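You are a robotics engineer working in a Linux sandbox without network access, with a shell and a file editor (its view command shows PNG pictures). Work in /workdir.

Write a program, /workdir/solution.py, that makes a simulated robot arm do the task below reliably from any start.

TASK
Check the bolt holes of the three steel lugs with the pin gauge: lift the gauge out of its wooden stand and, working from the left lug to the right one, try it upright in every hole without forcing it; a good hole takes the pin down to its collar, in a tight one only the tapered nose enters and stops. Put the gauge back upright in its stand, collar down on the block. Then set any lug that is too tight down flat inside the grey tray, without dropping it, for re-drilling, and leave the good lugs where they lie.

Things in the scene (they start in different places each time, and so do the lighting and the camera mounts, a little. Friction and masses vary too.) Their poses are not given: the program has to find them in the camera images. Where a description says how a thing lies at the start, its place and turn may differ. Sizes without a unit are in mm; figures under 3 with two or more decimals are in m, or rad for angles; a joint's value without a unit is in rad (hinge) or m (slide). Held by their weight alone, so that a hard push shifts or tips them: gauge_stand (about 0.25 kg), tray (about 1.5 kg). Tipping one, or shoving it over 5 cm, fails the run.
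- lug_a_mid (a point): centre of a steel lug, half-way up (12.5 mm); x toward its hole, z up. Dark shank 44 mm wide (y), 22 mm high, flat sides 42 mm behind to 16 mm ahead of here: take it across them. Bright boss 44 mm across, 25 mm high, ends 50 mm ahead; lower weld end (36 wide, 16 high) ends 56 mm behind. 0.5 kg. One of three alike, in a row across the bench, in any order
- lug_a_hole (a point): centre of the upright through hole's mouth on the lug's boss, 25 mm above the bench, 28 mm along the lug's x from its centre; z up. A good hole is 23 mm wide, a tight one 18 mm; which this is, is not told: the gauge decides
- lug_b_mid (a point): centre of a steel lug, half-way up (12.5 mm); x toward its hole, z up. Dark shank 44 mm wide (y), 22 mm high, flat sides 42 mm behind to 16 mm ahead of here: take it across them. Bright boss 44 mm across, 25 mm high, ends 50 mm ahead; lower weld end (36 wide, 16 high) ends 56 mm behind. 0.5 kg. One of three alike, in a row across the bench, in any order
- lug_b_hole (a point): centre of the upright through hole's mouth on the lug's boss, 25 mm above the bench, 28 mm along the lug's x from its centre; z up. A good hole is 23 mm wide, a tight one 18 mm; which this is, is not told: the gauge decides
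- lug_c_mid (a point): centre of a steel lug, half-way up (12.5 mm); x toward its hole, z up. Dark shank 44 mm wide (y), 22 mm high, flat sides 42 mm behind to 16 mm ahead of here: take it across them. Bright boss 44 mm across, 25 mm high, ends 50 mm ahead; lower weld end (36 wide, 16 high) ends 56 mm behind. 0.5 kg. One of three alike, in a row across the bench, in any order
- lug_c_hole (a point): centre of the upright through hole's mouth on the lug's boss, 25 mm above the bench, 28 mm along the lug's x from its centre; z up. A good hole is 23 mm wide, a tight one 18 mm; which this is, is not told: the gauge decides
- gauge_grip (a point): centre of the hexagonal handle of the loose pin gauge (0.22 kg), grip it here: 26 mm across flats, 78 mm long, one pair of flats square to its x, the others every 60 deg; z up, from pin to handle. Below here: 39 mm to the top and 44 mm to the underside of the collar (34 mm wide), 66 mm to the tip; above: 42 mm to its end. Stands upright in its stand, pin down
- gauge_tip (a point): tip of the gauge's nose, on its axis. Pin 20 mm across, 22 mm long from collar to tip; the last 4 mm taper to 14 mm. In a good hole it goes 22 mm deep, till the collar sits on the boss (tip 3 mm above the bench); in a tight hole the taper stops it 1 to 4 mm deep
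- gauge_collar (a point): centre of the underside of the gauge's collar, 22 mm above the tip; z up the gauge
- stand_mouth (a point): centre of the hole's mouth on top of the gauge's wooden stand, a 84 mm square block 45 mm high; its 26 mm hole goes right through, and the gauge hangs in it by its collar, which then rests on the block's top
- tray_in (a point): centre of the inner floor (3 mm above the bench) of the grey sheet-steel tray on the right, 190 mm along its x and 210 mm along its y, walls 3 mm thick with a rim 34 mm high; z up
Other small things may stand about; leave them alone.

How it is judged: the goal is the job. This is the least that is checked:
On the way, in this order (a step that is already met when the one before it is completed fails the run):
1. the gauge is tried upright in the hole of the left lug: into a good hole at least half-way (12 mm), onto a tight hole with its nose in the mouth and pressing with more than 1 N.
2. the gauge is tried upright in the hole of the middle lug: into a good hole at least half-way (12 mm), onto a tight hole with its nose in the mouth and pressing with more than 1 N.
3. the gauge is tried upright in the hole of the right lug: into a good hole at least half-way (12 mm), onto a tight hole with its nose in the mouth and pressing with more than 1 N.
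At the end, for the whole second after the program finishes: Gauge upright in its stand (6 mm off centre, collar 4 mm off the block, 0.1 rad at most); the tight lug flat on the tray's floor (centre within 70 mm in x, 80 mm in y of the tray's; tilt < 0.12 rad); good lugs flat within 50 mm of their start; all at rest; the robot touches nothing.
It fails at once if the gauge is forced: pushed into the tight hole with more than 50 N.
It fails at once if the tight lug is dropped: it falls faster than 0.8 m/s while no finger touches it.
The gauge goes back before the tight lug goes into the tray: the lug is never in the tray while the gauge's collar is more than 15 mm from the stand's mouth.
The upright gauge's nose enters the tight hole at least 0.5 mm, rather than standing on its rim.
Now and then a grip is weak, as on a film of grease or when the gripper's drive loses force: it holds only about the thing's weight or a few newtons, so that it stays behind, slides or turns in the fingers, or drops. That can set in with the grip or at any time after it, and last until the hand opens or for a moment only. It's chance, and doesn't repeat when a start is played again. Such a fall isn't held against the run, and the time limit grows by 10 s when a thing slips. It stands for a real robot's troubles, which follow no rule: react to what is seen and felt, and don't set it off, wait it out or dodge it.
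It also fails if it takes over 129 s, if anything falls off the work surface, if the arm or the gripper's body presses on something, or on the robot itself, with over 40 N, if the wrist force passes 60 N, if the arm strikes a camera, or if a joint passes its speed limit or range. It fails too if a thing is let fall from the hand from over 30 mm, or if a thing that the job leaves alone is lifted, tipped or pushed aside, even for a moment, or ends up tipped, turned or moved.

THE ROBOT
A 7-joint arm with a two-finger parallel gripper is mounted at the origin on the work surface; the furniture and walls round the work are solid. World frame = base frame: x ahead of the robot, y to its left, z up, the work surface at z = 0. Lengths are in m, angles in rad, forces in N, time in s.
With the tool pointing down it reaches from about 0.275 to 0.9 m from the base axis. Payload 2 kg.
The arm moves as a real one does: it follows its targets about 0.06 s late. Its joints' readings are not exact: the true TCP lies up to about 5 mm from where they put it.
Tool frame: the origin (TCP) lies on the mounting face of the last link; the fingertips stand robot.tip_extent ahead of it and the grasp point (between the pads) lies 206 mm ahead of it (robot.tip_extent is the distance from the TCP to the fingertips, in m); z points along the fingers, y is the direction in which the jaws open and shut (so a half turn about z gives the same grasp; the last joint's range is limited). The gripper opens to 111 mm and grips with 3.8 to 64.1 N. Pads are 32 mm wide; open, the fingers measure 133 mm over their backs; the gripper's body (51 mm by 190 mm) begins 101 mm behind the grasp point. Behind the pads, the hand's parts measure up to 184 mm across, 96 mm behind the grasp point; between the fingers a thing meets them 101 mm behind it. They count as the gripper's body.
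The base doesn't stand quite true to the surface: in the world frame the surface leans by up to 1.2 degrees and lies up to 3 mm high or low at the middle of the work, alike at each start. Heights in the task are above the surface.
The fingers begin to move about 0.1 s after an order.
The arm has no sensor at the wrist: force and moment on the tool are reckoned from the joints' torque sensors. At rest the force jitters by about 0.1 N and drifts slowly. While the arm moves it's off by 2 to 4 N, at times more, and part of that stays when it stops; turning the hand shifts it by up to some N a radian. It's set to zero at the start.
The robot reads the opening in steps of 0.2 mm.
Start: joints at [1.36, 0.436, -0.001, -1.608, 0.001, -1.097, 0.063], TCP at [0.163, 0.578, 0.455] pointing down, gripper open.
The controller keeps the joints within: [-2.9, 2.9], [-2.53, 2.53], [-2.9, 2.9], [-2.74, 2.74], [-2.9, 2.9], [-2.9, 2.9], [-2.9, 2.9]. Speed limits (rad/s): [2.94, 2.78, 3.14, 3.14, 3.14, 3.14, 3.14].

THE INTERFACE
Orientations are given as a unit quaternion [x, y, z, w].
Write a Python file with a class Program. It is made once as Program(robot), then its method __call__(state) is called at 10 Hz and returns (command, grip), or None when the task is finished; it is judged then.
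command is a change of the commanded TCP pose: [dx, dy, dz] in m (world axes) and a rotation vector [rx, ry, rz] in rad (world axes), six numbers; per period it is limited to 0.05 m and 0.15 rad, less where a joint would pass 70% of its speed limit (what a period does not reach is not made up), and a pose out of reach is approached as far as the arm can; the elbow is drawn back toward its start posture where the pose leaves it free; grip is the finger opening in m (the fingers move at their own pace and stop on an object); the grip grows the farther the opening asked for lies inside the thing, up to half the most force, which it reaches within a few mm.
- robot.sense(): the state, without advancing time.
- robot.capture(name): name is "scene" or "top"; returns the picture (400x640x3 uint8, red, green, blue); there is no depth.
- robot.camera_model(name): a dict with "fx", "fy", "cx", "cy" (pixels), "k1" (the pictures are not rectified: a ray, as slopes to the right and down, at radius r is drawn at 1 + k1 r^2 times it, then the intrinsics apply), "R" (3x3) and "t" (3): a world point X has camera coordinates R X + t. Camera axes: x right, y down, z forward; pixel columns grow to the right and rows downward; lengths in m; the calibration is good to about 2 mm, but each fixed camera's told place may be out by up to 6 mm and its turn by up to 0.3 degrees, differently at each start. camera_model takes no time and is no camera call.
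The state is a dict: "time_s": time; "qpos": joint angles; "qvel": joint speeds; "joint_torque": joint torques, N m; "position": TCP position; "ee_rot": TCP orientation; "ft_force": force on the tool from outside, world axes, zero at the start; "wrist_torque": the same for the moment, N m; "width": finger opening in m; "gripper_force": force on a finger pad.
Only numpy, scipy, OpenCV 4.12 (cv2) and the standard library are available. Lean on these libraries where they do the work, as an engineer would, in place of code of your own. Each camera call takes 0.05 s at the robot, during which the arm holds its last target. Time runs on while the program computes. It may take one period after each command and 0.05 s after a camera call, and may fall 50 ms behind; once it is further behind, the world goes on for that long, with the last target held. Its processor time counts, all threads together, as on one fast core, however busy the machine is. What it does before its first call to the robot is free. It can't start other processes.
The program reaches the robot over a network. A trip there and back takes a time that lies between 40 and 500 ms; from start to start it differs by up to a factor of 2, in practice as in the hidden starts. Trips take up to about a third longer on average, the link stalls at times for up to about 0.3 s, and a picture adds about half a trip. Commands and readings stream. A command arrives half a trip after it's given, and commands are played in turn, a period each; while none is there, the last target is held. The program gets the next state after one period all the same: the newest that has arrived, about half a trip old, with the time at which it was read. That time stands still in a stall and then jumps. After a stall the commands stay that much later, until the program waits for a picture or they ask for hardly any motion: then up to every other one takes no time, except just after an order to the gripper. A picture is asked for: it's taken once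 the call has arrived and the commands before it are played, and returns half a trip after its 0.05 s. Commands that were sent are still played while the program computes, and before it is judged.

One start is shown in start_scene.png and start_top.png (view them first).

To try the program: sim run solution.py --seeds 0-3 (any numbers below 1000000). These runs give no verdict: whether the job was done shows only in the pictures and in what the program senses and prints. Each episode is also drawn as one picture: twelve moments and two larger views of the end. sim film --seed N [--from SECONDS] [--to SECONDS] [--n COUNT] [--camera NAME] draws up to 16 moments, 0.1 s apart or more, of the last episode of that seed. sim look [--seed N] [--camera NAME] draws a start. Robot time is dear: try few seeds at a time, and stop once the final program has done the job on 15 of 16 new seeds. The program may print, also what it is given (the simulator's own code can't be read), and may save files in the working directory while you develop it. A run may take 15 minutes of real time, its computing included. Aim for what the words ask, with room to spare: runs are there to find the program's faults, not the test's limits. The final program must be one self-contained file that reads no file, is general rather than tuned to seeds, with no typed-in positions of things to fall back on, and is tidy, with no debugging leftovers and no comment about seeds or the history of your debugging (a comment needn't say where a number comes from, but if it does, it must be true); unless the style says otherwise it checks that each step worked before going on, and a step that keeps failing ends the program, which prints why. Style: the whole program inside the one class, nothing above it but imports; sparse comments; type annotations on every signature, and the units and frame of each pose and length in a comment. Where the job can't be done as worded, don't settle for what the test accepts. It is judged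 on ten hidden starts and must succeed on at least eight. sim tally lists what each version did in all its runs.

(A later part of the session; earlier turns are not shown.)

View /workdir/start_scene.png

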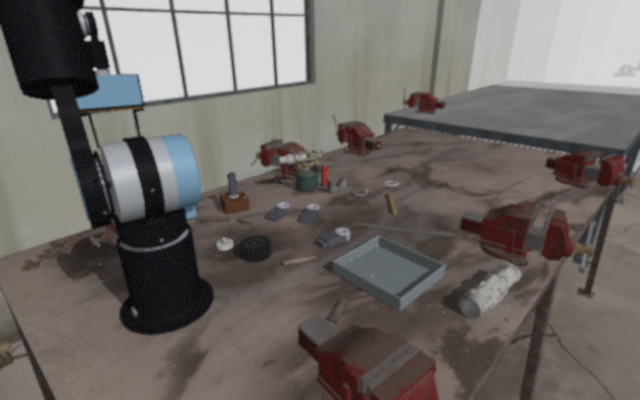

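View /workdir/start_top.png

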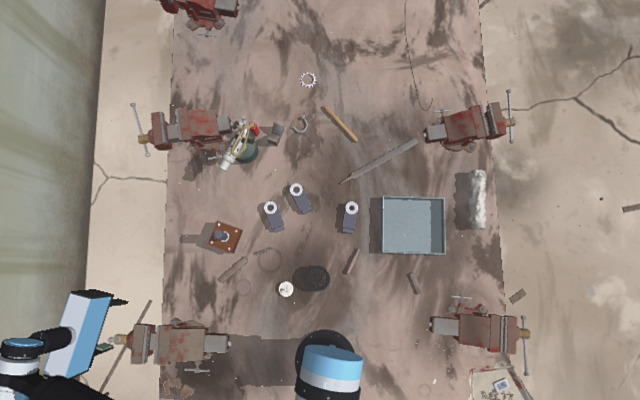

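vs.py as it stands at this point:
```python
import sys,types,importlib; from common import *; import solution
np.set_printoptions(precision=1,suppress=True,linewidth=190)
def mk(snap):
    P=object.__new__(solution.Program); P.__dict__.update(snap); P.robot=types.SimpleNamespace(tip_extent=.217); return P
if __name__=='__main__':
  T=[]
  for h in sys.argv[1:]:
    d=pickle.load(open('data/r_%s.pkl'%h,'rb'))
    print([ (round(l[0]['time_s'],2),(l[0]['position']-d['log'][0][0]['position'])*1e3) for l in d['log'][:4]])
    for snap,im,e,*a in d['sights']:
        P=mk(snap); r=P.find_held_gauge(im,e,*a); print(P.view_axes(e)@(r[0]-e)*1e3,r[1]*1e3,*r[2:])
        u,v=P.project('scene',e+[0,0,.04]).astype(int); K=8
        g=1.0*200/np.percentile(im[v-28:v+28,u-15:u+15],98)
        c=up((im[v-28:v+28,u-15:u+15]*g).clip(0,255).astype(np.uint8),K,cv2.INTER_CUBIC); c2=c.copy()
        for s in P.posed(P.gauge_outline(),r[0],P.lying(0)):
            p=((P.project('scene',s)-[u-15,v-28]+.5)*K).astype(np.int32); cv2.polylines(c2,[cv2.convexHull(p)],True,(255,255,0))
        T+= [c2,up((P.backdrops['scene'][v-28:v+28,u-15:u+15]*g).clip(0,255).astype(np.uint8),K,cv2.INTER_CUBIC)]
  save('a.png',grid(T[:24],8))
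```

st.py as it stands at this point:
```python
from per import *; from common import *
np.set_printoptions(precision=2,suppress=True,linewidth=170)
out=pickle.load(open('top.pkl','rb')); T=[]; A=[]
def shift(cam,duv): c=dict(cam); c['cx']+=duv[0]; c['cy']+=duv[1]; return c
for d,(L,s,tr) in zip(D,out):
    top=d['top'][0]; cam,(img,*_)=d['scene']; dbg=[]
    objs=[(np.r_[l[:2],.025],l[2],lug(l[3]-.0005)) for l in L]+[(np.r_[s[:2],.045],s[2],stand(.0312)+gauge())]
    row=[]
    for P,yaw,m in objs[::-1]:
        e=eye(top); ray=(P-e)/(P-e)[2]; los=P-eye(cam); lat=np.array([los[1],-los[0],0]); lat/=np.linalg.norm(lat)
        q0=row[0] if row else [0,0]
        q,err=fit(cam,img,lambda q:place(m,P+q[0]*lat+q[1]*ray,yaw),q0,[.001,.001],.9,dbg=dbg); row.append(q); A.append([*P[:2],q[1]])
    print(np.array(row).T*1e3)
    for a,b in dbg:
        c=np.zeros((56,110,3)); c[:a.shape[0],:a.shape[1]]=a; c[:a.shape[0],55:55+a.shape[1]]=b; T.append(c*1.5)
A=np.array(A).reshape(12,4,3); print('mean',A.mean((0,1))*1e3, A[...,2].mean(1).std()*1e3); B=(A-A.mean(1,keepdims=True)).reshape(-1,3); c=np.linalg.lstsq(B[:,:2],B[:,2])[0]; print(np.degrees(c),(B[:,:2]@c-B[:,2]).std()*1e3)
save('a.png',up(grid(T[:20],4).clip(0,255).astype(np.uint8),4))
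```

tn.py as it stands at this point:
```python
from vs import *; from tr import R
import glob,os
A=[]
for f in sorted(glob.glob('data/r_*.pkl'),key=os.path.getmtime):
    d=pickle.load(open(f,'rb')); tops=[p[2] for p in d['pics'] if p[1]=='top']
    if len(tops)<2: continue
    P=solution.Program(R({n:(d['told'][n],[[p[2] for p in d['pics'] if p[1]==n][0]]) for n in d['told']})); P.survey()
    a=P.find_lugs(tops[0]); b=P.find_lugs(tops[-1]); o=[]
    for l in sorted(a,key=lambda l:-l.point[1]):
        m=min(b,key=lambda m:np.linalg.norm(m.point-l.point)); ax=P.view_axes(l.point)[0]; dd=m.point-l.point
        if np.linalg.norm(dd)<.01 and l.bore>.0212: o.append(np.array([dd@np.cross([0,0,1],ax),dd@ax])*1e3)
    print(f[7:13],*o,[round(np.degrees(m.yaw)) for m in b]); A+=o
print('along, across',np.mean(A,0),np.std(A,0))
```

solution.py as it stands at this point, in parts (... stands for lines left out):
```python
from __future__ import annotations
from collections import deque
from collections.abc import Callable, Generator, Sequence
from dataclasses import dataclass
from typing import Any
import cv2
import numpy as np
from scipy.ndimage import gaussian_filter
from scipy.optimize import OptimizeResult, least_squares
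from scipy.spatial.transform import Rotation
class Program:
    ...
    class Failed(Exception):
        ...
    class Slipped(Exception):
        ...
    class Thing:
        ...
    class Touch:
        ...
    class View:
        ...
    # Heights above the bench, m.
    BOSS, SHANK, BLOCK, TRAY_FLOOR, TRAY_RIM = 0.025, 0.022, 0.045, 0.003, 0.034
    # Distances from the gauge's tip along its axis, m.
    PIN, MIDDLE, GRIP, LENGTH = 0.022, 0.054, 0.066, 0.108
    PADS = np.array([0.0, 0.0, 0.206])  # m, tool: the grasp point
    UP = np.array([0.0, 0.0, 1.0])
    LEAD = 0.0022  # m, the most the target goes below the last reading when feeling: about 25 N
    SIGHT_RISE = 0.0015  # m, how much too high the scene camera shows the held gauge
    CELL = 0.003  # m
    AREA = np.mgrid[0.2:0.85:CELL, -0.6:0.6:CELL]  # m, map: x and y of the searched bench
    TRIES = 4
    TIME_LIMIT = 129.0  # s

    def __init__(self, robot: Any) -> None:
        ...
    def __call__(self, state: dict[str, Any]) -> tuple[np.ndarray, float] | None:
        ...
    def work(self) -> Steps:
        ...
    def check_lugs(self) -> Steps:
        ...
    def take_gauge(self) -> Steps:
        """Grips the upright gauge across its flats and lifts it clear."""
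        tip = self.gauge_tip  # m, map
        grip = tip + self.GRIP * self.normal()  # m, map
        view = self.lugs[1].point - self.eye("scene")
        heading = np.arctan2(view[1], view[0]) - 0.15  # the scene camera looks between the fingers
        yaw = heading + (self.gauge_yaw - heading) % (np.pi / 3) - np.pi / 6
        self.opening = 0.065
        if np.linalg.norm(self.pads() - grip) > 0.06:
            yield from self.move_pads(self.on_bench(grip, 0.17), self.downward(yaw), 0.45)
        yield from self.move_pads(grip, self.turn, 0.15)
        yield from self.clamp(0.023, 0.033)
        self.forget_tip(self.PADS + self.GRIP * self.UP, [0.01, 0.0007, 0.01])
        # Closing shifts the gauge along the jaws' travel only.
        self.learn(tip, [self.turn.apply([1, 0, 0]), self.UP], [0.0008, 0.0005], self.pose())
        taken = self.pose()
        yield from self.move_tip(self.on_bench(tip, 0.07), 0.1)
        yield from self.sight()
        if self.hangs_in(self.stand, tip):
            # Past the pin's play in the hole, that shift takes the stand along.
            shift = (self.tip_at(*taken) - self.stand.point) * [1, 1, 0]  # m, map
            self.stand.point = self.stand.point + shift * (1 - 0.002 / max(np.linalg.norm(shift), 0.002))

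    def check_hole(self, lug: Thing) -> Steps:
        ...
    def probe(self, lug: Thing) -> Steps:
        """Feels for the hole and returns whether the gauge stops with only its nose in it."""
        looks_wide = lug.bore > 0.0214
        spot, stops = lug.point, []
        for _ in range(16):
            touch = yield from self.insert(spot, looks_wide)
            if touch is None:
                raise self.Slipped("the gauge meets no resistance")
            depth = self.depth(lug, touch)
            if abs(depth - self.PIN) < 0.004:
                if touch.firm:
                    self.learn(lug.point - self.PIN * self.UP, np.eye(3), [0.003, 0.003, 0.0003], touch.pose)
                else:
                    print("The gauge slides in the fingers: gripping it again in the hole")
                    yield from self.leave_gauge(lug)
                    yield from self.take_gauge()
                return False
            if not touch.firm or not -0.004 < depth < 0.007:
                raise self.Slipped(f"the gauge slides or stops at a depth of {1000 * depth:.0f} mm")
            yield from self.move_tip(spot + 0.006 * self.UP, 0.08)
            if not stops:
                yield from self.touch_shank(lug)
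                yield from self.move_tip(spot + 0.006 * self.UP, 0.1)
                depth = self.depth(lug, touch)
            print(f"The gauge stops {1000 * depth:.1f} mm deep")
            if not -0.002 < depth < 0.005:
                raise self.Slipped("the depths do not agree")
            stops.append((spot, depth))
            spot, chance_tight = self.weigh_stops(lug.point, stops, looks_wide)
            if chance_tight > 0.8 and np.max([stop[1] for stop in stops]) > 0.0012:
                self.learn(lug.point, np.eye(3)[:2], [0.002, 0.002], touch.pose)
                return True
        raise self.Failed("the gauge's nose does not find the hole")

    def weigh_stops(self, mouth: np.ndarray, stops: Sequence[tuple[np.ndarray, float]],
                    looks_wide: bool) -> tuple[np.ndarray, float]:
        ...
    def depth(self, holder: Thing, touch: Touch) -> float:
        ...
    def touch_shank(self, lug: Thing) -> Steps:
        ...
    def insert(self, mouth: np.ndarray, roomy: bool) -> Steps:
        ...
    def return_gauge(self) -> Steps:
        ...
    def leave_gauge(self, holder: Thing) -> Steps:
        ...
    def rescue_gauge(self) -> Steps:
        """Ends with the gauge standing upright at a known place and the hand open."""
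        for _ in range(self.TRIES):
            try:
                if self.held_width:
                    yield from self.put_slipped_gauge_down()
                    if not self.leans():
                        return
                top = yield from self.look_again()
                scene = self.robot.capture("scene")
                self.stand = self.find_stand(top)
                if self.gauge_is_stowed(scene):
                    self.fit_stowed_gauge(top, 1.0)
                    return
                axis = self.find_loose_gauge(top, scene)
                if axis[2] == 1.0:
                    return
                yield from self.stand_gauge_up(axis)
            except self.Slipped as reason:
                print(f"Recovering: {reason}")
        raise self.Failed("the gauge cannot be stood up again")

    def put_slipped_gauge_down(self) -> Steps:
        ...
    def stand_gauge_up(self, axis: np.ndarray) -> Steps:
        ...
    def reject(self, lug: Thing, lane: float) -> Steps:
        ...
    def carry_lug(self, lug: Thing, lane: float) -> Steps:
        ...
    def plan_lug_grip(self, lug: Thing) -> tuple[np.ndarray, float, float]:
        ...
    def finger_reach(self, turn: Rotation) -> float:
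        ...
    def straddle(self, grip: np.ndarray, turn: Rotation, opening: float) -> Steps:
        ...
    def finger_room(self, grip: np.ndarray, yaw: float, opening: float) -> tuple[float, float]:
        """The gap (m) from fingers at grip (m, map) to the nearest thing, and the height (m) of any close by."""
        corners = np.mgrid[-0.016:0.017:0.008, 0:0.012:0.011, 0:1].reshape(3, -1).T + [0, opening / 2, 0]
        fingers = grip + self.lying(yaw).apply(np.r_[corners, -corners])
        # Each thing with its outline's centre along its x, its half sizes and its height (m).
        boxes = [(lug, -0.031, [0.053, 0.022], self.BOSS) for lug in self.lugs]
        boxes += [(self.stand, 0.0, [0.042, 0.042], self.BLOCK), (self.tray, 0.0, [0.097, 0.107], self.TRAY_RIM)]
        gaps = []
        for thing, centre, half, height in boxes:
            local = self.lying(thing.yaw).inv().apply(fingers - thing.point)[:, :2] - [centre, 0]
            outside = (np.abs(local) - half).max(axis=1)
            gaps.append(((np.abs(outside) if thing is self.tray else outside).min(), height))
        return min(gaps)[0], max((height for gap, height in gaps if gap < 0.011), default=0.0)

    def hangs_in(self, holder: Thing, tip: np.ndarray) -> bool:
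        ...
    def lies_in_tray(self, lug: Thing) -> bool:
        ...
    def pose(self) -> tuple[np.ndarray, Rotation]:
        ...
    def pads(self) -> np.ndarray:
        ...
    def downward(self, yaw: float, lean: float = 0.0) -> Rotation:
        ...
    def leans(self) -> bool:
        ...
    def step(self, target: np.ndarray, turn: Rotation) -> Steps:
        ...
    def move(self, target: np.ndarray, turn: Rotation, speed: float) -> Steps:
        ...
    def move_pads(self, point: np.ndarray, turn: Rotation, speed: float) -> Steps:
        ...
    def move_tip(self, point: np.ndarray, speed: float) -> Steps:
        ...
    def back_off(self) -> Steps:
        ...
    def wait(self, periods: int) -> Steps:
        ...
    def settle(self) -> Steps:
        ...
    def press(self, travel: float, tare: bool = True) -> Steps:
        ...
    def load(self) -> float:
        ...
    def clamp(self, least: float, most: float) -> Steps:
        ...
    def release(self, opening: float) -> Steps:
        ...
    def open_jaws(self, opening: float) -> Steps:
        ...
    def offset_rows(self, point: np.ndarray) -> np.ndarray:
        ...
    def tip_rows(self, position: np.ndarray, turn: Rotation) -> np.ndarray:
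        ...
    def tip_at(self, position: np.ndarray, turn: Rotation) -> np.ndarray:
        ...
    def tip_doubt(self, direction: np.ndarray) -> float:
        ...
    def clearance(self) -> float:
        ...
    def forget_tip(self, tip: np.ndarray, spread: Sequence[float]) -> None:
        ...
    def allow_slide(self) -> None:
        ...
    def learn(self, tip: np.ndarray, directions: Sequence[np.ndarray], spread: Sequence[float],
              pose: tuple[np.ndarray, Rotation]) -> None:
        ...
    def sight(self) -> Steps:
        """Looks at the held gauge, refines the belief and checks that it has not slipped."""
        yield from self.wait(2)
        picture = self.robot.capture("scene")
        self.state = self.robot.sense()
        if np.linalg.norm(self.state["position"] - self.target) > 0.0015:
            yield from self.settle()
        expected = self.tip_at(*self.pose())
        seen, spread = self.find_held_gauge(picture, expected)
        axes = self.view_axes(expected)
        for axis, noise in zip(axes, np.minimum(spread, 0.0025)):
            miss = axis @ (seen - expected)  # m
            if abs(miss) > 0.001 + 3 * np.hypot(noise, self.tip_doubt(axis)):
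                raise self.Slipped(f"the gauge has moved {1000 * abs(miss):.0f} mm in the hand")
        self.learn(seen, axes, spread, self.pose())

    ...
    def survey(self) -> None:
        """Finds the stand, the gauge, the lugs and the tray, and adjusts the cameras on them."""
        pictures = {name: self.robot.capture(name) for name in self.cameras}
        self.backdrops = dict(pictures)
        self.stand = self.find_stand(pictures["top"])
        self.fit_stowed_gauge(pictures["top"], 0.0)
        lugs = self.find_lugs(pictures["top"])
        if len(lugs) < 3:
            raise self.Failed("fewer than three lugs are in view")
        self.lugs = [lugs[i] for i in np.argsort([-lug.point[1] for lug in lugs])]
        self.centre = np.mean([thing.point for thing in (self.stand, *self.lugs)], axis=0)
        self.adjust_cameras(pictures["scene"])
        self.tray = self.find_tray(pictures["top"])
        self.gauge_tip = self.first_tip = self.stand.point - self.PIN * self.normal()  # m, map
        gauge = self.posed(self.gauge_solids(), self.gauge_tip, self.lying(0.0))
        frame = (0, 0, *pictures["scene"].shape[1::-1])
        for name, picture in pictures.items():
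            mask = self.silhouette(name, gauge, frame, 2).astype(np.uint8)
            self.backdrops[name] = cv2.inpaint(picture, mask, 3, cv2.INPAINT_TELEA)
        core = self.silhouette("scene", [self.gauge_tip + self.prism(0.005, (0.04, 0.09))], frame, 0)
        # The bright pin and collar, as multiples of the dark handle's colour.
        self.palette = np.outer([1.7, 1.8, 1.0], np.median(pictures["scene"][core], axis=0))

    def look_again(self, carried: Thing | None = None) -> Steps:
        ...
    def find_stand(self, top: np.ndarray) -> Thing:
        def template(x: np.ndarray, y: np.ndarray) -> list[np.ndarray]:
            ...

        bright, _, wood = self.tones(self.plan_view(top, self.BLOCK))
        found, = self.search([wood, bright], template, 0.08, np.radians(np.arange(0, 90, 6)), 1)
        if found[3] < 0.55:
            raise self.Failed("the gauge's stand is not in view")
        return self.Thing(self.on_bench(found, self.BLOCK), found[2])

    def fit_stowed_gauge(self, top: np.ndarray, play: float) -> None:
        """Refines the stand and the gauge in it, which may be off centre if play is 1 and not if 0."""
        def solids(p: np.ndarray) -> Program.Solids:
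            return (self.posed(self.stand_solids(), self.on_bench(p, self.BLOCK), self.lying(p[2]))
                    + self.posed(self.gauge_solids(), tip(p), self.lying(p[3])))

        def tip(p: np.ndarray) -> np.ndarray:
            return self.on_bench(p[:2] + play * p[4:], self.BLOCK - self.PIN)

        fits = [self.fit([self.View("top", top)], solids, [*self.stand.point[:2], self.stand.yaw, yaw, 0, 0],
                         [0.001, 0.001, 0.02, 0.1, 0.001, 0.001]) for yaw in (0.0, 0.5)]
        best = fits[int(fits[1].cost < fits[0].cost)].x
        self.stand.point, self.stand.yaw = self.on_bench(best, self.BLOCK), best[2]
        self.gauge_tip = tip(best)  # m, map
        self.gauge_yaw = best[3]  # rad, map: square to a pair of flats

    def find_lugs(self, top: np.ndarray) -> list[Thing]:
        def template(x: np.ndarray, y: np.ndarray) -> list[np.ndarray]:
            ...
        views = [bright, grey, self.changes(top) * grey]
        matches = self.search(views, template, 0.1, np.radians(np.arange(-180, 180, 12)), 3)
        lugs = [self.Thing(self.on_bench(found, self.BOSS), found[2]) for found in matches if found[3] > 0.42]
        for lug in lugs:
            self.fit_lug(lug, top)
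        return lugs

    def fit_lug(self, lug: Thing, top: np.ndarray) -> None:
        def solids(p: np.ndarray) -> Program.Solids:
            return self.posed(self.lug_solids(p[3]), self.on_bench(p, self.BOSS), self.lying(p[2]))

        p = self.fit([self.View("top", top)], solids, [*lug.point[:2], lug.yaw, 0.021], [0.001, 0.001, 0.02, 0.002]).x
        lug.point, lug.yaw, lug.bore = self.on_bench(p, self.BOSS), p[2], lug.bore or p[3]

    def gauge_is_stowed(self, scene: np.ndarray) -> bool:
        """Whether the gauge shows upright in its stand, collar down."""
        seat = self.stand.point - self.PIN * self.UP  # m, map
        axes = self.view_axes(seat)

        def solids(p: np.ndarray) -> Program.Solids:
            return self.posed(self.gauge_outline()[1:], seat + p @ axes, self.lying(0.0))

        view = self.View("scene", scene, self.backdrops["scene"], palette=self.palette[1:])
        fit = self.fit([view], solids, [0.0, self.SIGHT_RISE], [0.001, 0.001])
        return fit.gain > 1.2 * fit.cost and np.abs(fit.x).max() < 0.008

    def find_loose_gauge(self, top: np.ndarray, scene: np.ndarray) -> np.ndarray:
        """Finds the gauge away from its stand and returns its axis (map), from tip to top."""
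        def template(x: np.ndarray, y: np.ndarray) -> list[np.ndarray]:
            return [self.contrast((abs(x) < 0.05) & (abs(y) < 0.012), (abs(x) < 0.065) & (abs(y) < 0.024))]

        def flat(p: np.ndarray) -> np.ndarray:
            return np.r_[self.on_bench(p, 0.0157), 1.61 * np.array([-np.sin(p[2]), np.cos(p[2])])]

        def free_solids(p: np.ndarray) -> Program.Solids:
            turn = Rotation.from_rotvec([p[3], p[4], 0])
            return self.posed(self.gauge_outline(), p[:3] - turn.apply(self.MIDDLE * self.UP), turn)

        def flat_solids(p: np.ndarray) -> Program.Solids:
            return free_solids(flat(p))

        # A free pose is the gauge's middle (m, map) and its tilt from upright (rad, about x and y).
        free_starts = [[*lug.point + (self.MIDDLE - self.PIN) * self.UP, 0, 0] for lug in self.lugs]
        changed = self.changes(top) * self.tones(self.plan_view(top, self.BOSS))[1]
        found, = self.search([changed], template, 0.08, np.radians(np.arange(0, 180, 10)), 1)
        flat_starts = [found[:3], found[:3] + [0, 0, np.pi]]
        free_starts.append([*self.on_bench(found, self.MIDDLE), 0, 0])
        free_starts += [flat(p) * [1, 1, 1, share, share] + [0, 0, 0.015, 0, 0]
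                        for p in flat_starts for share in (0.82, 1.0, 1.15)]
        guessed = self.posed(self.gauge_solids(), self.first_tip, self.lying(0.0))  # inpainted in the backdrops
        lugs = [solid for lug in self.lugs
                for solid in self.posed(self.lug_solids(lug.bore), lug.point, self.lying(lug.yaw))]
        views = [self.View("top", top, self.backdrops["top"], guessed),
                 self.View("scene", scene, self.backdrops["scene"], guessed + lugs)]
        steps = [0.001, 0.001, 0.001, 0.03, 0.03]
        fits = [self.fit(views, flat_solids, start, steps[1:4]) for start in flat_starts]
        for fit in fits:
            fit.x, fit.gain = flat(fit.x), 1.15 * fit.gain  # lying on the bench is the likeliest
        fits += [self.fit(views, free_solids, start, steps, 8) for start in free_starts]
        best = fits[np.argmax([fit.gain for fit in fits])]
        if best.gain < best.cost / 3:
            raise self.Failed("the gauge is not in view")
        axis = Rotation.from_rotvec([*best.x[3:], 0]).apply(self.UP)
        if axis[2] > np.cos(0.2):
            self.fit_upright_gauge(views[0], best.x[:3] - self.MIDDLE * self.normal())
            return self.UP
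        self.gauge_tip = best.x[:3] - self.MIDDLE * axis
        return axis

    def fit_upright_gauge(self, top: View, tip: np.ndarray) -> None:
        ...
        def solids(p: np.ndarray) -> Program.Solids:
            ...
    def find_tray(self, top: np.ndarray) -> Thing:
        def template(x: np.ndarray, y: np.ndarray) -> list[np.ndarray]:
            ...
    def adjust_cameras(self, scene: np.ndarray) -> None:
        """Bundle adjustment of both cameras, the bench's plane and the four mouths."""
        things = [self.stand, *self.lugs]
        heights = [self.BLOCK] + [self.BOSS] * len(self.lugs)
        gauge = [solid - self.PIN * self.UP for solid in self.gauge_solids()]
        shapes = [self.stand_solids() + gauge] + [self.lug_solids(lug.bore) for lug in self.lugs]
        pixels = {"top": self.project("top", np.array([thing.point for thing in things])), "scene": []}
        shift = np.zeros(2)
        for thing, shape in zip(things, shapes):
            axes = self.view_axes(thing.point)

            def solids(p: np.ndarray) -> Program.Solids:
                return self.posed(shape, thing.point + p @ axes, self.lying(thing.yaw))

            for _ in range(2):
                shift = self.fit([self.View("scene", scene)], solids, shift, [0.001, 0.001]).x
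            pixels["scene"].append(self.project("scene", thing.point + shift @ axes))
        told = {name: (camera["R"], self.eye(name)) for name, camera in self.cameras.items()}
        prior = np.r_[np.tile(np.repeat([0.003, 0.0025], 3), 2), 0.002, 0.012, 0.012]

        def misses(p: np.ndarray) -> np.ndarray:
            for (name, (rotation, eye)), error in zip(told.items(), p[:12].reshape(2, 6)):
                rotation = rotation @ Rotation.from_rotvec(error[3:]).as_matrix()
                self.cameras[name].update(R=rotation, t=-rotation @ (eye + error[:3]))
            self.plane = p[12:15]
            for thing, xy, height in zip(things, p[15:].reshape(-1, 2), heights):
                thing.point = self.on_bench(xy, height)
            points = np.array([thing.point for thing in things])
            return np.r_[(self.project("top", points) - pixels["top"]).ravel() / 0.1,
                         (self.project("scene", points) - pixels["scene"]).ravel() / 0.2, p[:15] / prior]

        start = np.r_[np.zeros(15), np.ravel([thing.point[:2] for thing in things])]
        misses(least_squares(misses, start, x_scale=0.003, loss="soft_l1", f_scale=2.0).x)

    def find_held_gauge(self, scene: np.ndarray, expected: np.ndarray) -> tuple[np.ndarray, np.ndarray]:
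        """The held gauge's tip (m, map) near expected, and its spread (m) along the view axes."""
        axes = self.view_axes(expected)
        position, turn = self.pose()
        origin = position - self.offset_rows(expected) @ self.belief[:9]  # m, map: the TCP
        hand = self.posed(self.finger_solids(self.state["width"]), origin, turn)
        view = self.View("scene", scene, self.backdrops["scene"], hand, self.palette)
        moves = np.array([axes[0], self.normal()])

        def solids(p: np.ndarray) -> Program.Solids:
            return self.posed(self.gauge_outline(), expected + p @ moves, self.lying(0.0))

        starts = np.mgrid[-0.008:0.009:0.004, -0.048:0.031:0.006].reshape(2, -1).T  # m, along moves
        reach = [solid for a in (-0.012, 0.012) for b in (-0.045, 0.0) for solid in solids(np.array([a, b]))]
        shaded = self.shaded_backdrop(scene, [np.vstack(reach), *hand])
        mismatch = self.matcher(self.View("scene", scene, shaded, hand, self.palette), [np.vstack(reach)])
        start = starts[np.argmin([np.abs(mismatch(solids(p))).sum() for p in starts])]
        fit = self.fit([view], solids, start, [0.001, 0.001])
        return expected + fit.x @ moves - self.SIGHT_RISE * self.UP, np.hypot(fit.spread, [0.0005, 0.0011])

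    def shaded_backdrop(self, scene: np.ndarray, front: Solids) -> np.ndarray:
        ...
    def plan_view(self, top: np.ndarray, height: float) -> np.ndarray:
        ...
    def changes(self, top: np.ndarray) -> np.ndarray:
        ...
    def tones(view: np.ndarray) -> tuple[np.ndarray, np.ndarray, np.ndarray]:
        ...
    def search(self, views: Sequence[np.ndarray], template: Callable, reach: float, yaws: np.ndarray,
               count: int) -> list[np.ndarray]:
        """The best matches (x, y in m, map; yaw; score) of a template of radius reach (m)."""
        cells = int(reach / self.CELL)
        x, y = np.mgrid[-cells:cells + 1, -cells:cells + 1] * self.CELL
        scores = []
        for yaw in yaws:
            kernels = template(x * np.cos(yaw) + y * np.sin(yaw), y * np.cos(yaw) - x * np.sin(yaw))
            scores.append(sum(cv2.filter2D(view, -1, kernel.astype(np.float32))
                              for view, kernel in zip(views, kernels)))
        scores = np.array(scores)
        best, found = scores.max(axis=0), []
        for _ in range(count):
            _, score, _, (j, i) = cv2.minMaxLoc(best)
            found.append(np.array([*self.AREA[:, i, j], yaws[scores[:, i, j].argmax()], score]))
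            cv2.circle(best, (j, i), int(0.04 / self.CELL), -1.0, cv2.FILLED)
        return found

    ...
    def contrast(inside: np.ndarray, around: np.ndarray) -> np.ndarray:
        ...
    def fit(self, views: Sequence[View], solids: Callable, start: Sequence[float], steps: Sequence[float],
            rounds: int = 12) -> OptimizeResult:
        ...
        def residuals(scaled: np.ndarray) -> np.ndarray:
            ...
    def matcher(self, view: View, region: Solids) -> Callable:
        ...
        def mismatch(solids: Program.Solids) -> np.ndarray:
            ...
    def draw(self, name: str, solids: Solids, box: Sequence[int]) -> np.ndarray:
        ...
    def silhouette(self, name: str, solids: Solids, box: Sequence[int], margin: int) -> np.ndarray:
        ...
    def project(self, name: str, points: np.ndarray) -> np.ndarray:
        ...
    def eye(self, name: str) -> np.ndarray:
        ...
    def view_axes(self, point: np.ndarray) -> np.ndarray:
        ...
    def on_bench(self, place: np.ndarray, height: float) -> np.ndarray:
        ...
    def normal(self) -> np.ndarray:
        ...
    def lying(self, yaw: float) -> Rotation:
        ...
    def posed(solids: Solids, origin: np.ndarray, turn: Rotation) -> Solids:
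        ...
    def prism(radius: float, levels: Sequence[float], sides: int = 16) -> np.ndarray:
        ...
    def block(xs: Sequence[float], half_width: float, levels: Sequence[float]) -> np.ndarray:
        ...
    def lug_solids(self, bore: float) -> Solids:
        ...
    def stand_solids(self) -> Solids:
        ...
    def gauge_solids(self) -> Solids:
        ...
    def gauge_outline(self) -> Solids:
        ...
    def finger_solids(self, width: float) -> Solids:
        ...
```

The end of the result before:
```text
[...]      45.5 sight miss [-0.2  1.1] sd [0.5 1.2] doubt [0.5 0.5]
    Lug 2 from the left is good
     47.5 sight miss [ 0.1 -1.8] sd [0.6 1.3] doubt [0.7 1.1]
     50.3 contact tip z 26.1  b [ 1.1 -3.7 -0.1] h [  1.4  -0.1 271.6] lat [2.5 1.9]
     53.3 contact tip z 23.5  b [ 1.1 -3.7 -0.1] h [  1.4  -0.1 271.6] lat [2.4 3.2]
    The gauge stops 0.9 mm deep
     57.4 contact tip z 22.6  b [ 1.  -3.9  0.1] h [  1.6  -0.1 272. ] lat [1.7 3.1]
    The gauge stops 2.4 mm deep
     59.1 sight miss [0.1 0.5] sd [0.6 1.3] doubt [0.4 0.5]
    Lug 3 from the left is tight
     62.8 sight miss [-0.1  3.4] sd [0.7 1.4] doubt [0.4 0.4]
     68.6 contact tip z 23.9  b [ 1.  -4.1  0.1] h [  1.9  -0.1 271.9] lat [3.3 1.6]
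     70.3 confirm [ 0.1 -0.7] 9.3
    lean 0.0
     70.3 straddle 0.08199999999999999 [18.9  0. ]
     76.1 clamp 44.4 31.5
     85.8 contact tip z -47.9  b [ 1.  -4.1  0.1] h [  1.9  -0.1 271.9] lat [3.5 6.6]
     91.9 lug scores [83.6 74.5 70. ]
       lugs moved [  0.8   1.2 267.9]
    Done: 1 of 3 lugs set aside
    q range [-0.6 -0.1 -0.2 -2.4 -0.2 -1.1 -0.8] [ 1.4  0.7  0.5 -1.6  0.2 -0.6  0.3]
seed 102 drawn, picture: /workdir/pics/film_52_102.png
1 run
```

```bash
cd /workdir && python3 vs.py 0445ae
```

View /workdir/a.png

```text
[(0.0, array([0., 0., 0.])), (1.99, array([-0.,  0., -0.])), (2.08, array([0., 0., 0.])), (2.2, array([ 0., -0.,  0.]))]
[-4.   6.1] [0.7 1.3]
[-3.7  5.4] [0.7 1.3]
[-0.2 -0.6] [0.7 1.5]
[-0.1  5.3] [0.7 1.4]
[1.2 2.8] [0.6 1.3]
[0.1 2.3] [0.6 1.3]
[-0.1  1.2] [0.5 1.2]
[-0.2  1.1] [0.5 1.2]
[ 0.1 -1.8] [0.6 1.3]
[0.1 0.5] [0.6 1.3]
[-0.1  3.4] [0.7 1.4]
```

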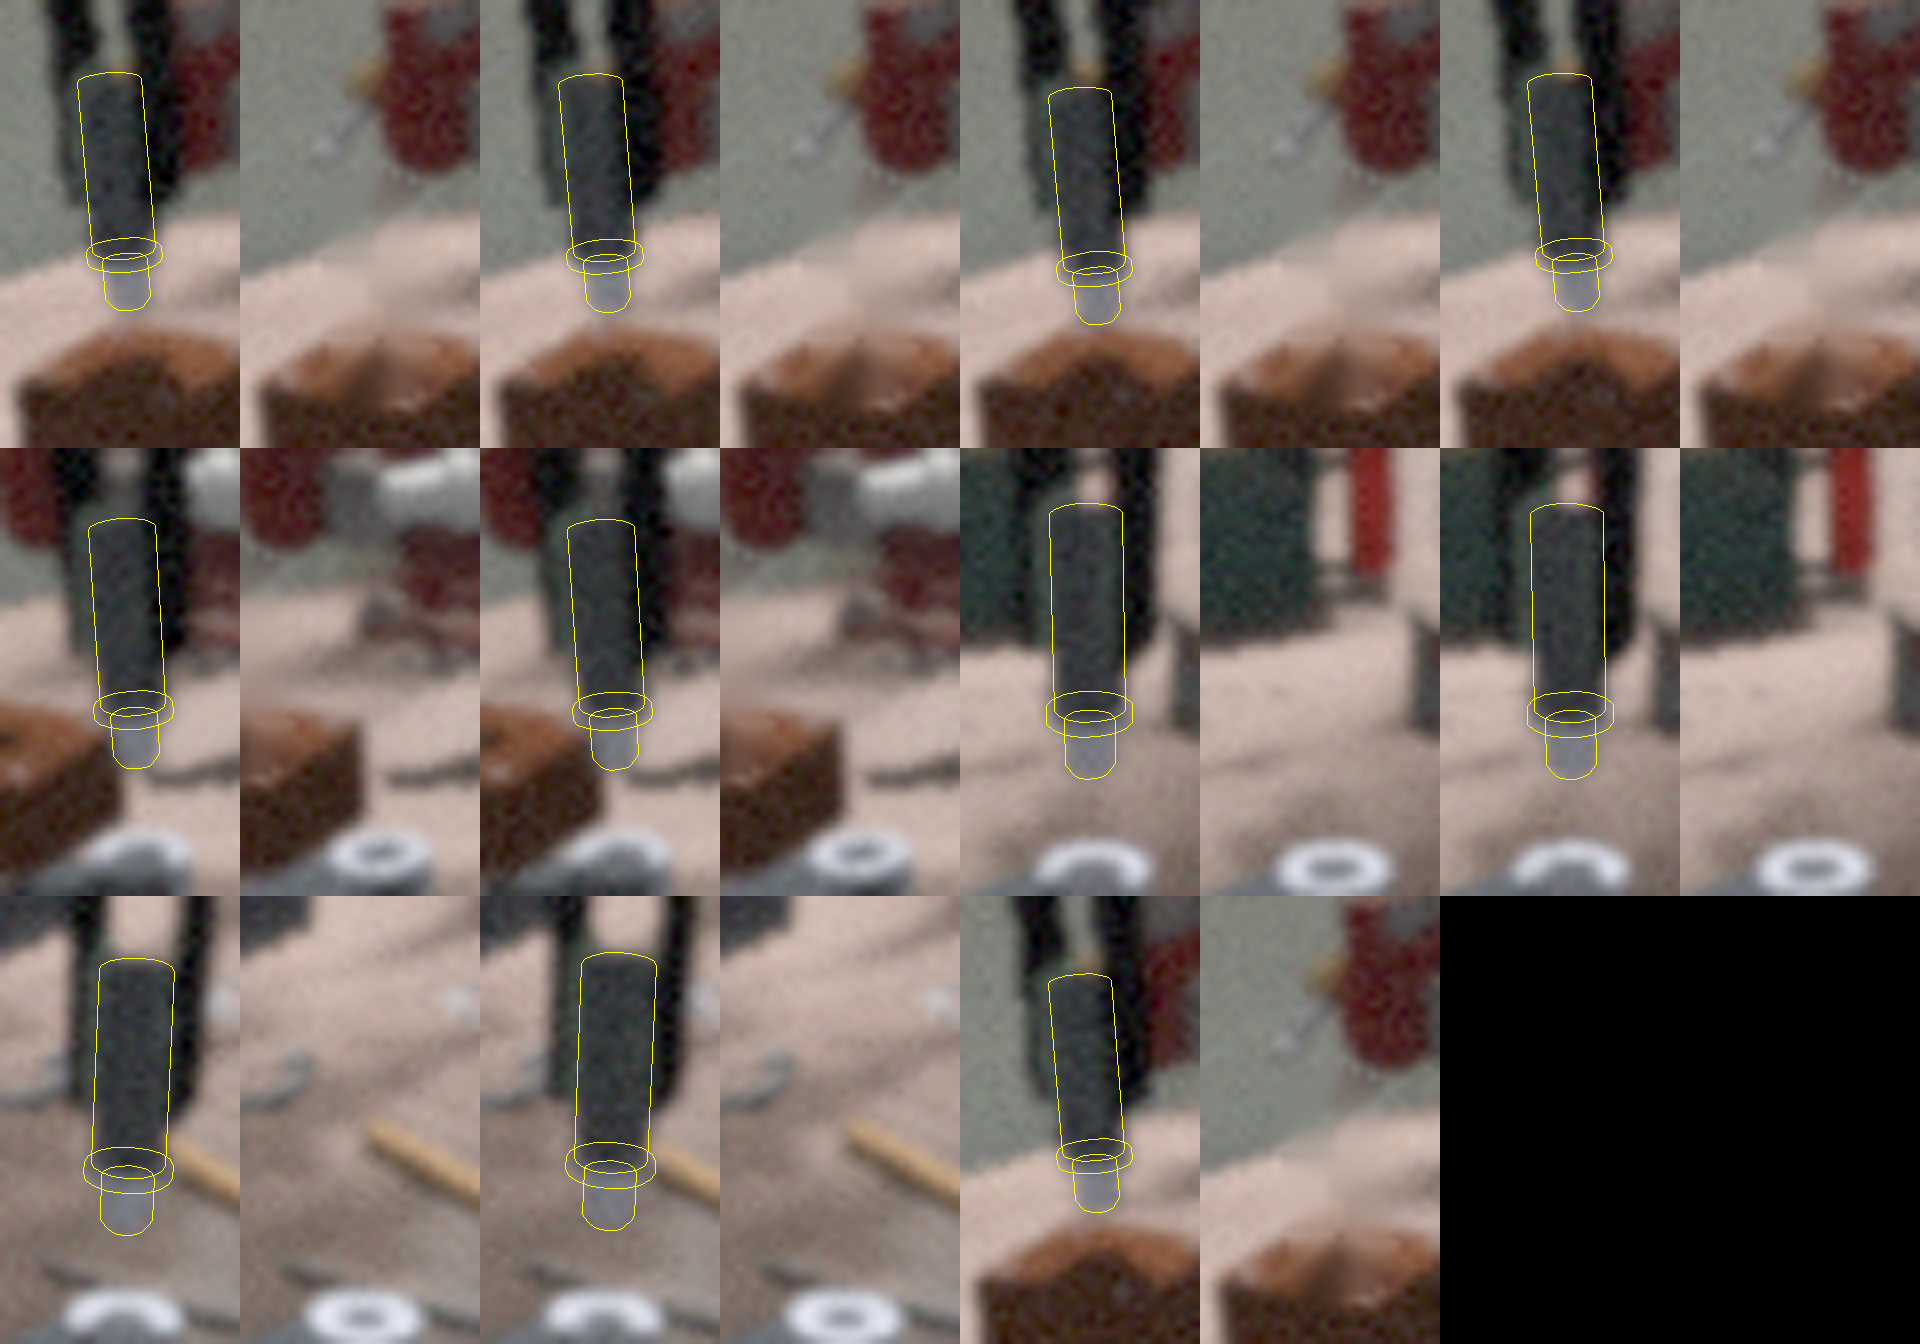

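```bash
cd /workdir && cat > st.py <<'E'
from vs import *; import glob,os
for f in sorted(glob.glob('data/r_*.pkl'),key=os.path.getmtime):
    d=pickle.load(open(f,'rb')); out=[]
    for snap,im,e,*a in d.get('sights',[]):
        try:
            P=mk(snap); r=P.find_held_gauge(im,e); m=P.view_axes(e)@(r[0]-e)*1e3
            out.append('%s%+.1f/%+.1f'%('S' if np.linalg.norm((e-P.first_tip)[:2])<.02 else ' ',*m))
        except Exception as ex: out=[repr(ex)]; break
    print(f[7:13],' '.join(out))
E
python3 st.py
```

```text
44dced AttributeError("'Program' object has no attribute 'backdrops'")
27b7be AttributeError("'Program' object has no attribute 'backdrops'")
84f267 AttributeError("'Program' object has no attribute 'palette'")
34de3d AttributeError("'Program' object has no attribute 'palette'")
cd4c93 S-0.2/+1.4  -0.2/+0.1  -0.9/+1.4  +0.1/+0.8  -0.5/+2.1  -1.0/-1.0  -0.5/+1.2 S+0.1/+0.2
fd4846 S-4.7/+4.1 S-1.7/-4.2 S-1.2/+3.6  -1.3/+1.1  +1.0/+7.5
49ca51 S-1.2/+1.7 S-0.4/-6.5 S+0.4/+1.2  +0.8/+2.1  -0.7/+3.9  -0.7/+0.1  +0.2/+0.4  +0.1/+1.5  -0.0/+0.5  -0.7/+1.2
e0ccd8 S-2.2/+4.8  +0.5/+2.1  -0.5/+3.2  -0.7/+3.0  -0.6/+3.1  -0.3/+1.0  -0.6/+1.3 S-0.5/+4.1
c791b1 S-1.6/-0.4  +0.1/+1.3  -0.8/+0.6  -0.7/-1.5  +0.0/+1.2  -1.2/-2.2  -0.6/-0.9 S+0.2/-1.8
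b6c853 S-2.4/+3.8  +0.9/-0.2  +0.3/+1.2  -1.2/+3.7  -0.1/+3.2  -0.3/-0.1  -0.1/+1.5 S-0.2/+1.8
bd63ef S+1.8/-1.1  -0.9/+1.7  -0.3/+0.7  -1.2/+1.4  -0.4/+0.5  +0.1/-0.3  +0.2/-0.3 S-1.6/+0.1
ba11ca S-2.2/-0.4  -0.7/-0.2  -0.0/+0.3  +1.2/-0.1  +0.2/+1.7  -1.3/+0.9  -1.2/+0.6 S+1.8/-0.9
87d1d3 S-0.5/+4.8  -1.6/+4.1  +0.3/+1.6  -0.1/+0.6  -1.1/+1.3  +0.0/-1.2  +0.1/-0.6 S+1.2/+2.3
e1ba8b S-0.7/+3.3 S-2.0/+0.0 S+1.2/+3.7  +0.2/+1.5  -0.1/+2.7  -0.3/+2.2  -0.8/+1.5  -0.8/+1.5  -0.4/+3.0 S-1.1/+3.5
68a84a S+2.6/-0.5  -1.3/+1.4  -0.3/+1.4  -0.7/+1.3  -0.2/+1.2  -1.2/-0.3  -0.6/-0.1 S+0.7/+0.9
d21804 S-3.2/+3.7  +1.2/+1.4  -0.1/+2.2  -1.0/+1.8  -0.9/+1.7  -0.1/+1.2  -0.2/+1.5 S-0.3/+1.9
200a57 S-6.9/+1.5 S-12.4/-6.5 S-0.1/+0.1  -3.0/+2.0  -0.5/+2.4  +3.0/+1.7  +4.0/+1.4  -2.2/+1.2  -0.0/+1.6 S+1.3/-0.9
0445ae S-4.0/+6.1 S-3.7/+5.4 S-0.2/-0.6 S-0.1/+5.3  +1.2/+2.8  +0.1/+2.3  -0.1/+1.2  -0.2/+1.1  +0.1/-1.8  +0.1/+0.5 S-0.1/+3.4
```

```bash
cd /workdir && cat > e1.py <<'E'
exec(open('ed.py').read())
rep('SIGHT_RISE = 0.0015  # m, how much too high the scene camera shows the held gauge','SIGHT_RISE = 0.003  # m, about how much too high the scene camera shows the held gauge')
rep('[0.0005, 0.0011])','[0.0006, 0.0019])')
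rep('fit = self.fit([view], solids, [0.0, self.SIGHT_RISE], [0.001, 0.001])','fit = self.fit([view], solids, [0.0, 0.0], [0.001, 0.001])  # m, along axes')
rep('self.fit_stowed_gauge(top, 1.0)','self.fit_stowed_gauge(top, centred=False)')
rep('self.fit_stowed_gauge(pictures["top"], 0.0)','self.fit_stowed_gauge(pictures["top"], centred=True)')
rep('''top: np.ndarray, play: float) -> None:
        """Refines the stand and the gauge in it, which may be off centre if play is 1 and not if 0."""
''','''top: np.ndarray, centred: bool) -> None:
        """Refines the stand and the gauge in it."""
        # p: the stand's x, y (m, map) and yaw, the gauge's yaw and its shift from the mouth (m, map).
''')
rep('self.on_bench(p[:2] + play * p[4:], self.BLOCK - self.PIN)','self.on_bench(p[:2] if centred else p[:2] + p[4:], self.BLOCK - self.PIN)')
rep('''                if axis[2] == 1.0:
''','''                if np.allclose(axis, self.UP):
''')
rep('''    def fit_lug(self, lug: Thing, top: np.ndarray) -> None:
''','''    def fit_lug(self, lug: Thing, top: np.ndarray) -> None:
        # p: the mouth's x and y (m, map), the yaw and the bore (m).
''')
rep('''        def solids(p: np.ndarray) -> Program.Solids:
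            return self.posed(self.gauge_solids(), np.r_[p[:2], height]''','''        # p: the tip's x and y (m, map) and the yaw.
        def solids(p: np.ndarray) -> Program.Solids:
            return self.posed(self.gauge_solids(), np.r_[p[:2], height]''')
rep('''        # A free pose is the gauge's middle (m, map) and its tilt from upright (rad, about x and y).
''','''        # A free pose is the gauge's middle (m, map) and its tilt from upright (rad, about x and y);
        # a flat one is its middle's x and y (m, map) and its yaw.
''')
rep('        shift = np.zeros(2)\n','        shift = np.zeros(2)  # m, along the view axes\n')
rep('''        prior = np.r_[np.tile(''','''        # p: each camera's shift (m, map) and turn (rad), the plane, each mouth's x and y (m, map).
        prior = np.r_[np.tile(''')
rep('''        """The best matches (x, y in m, map; yaw; score) of a template of radius reach (m)."""
''','''        """The best matches (x, y in m, map; yaw; score) of a template of radius reach (m).

        The template takes x and y (m, the thing's own frame) to one kernel for each view.
        """
''')
rep('''        fingers = grip + self.lying(yaw).apply(np.r_[corners, -corners])
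''','''        fingers = grip + self.lying(yaw).apply(np.r_[corners, -corners])  # m, map
''')
rep('''        expected = self.tip_at(*self.pose())
''','''        expected = self.tip_at(*self.pose())  # m, map
''')
rep('''        spot, stops = lug.point, []
''','''        spot, stops = lug.point, []  # m, map
''')
rep('''            depth = self.depth(lug, touch)
            if abs(''','''            depth = self.depth(lug, touch)  # m
            if abs(''')
rep('''        taken = self.pose()
''','''        taken = self.pose()  # m, arm
''')
done()
E
python3 e1.py && awk 'length>120' solution.py; sim run solution.py --seeds 102
```

```text
seed 102: ran (80.27 s, 2.04 s of it while the program computed)
  peaks (forces smoothed over 0.04 s; joint_speed as a share of its limit): {'wrist_N': 22.34, 'joint_speed': 0.31}
  printed:
    Lug 1 from the left is good
    Lug 2 from the left is good
    The gauge stops 0.5 mm deep
    The gauge stops 0.4 mm deep
    The gauge stops 2.5 mm deep
    Lug 3 from the left is tight
    Done: 1 of 3 lugs set aside
seed 102 drawn, picture: /workdir/pics/film_53_102.png
1 run
```

View /workdir/pics/film_53_102.png

```bash
cd /workdir && cp solution.py v13.py && sim run solution.py --seeds 200-203
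```

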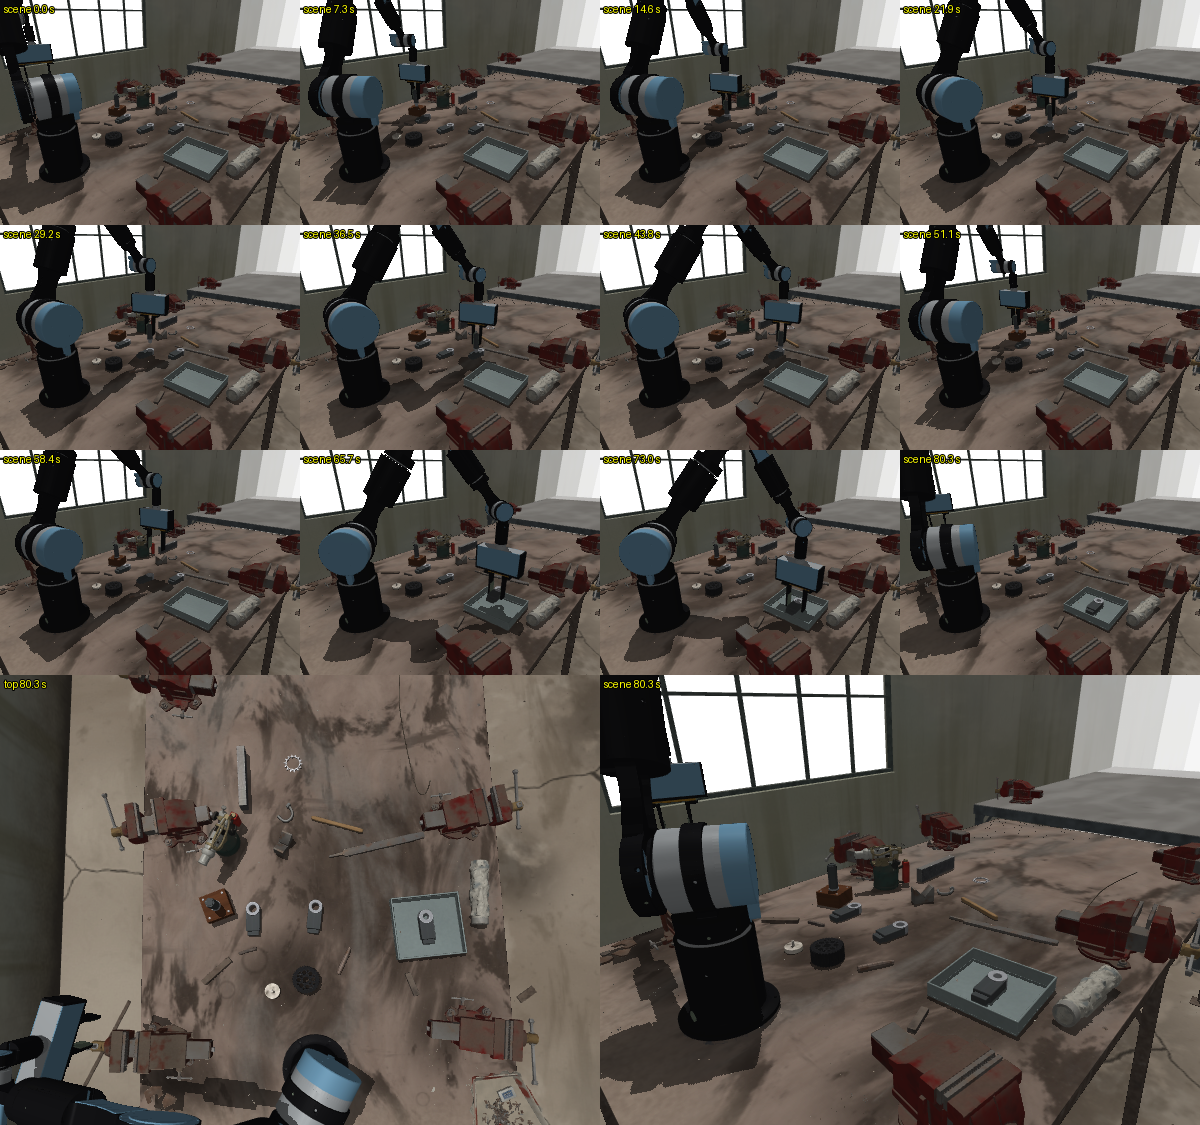

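```text
seed 200: ran (89.99 s, 1.9 s of it while the program computed)
  peaks (forces smoothed over 0.04 s; joint_speed as a share of its limit): {'wrist_N': 27.85, 'joint_speed': 0.3}
  printed:
    Lug 1 from the left is good
    Lug 2 from the left is good
    The gauge stops 0.5 mm deep
    The gauge stops 0.8 mm deep
    The gauge stops 0.3 mm deep
    The gauge stops 0.7 mm deep
    The gauge stops 2.6 mm deep
    Lug 3 from the left is tight
    Done: 1 of 3 lugs set aside
seed 201: ran (79.7 s, 2.02 s of it while the program computed)
  peaks (forces smoothed over 0.04 s; joint_speed as a share of its limit): {'wrist_N': 26.4, 'joint_speed': 0.32}
  printed:
    Lug 1 from the left is good
    Lug 2 from the left is good
    The gauge stops 0.6 mm deep
    The gauge stops 2.6 mm deep
    Lug 3 from the left is tight
    Done: 1 of 3 lugs set aside
seed 202: ran (83.9 s, 2.02 s of it while the program computed)
  peaks (forces smoothed over 0.04 s; joint_speed as a share of its limit): {'wrist_N': 56.61, 'joint_speed': 0.3}
  printed:
    Lug 1 from the left is good
    Lug 2 from the left is good
    The gauge stops 0.4 mm deep
    The gauge stops 1.0 mm deep
    The gauge stops 0.7 mm deep
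    The gauge stops 2.8 mm deep
    Lug 3 from the left is tight
    Done: 1 of 3 lugs set aside
seed 203: ran (91.34 s, 2.0 s of it while the program computed)
  peaks (forces smoothed over 0.04 s; joint_speed as a share of its limit): {'wrist_N': 24.24, 'joint_speed': 0.3}
  printed:
    Lug 1 from the left is good
    Lug 2 from the left is good
    The gauge stops 0.3 mm deep
    The gauge stops 2.5 mm deep
    Lug 3 from the left is tight
    Done: 1 of 3 lugs set aside
seed 200 drawn, picture: /workdir/pics/film_57_200.png
seed 201 drawn, picture: /workdir/pics/film_57_201.png
seed 202 drawn, picture: /workdir/pics/film_57_202.png
seed 203 drawn, picture: /workdir/pics/film_57_203.png
4 run
```

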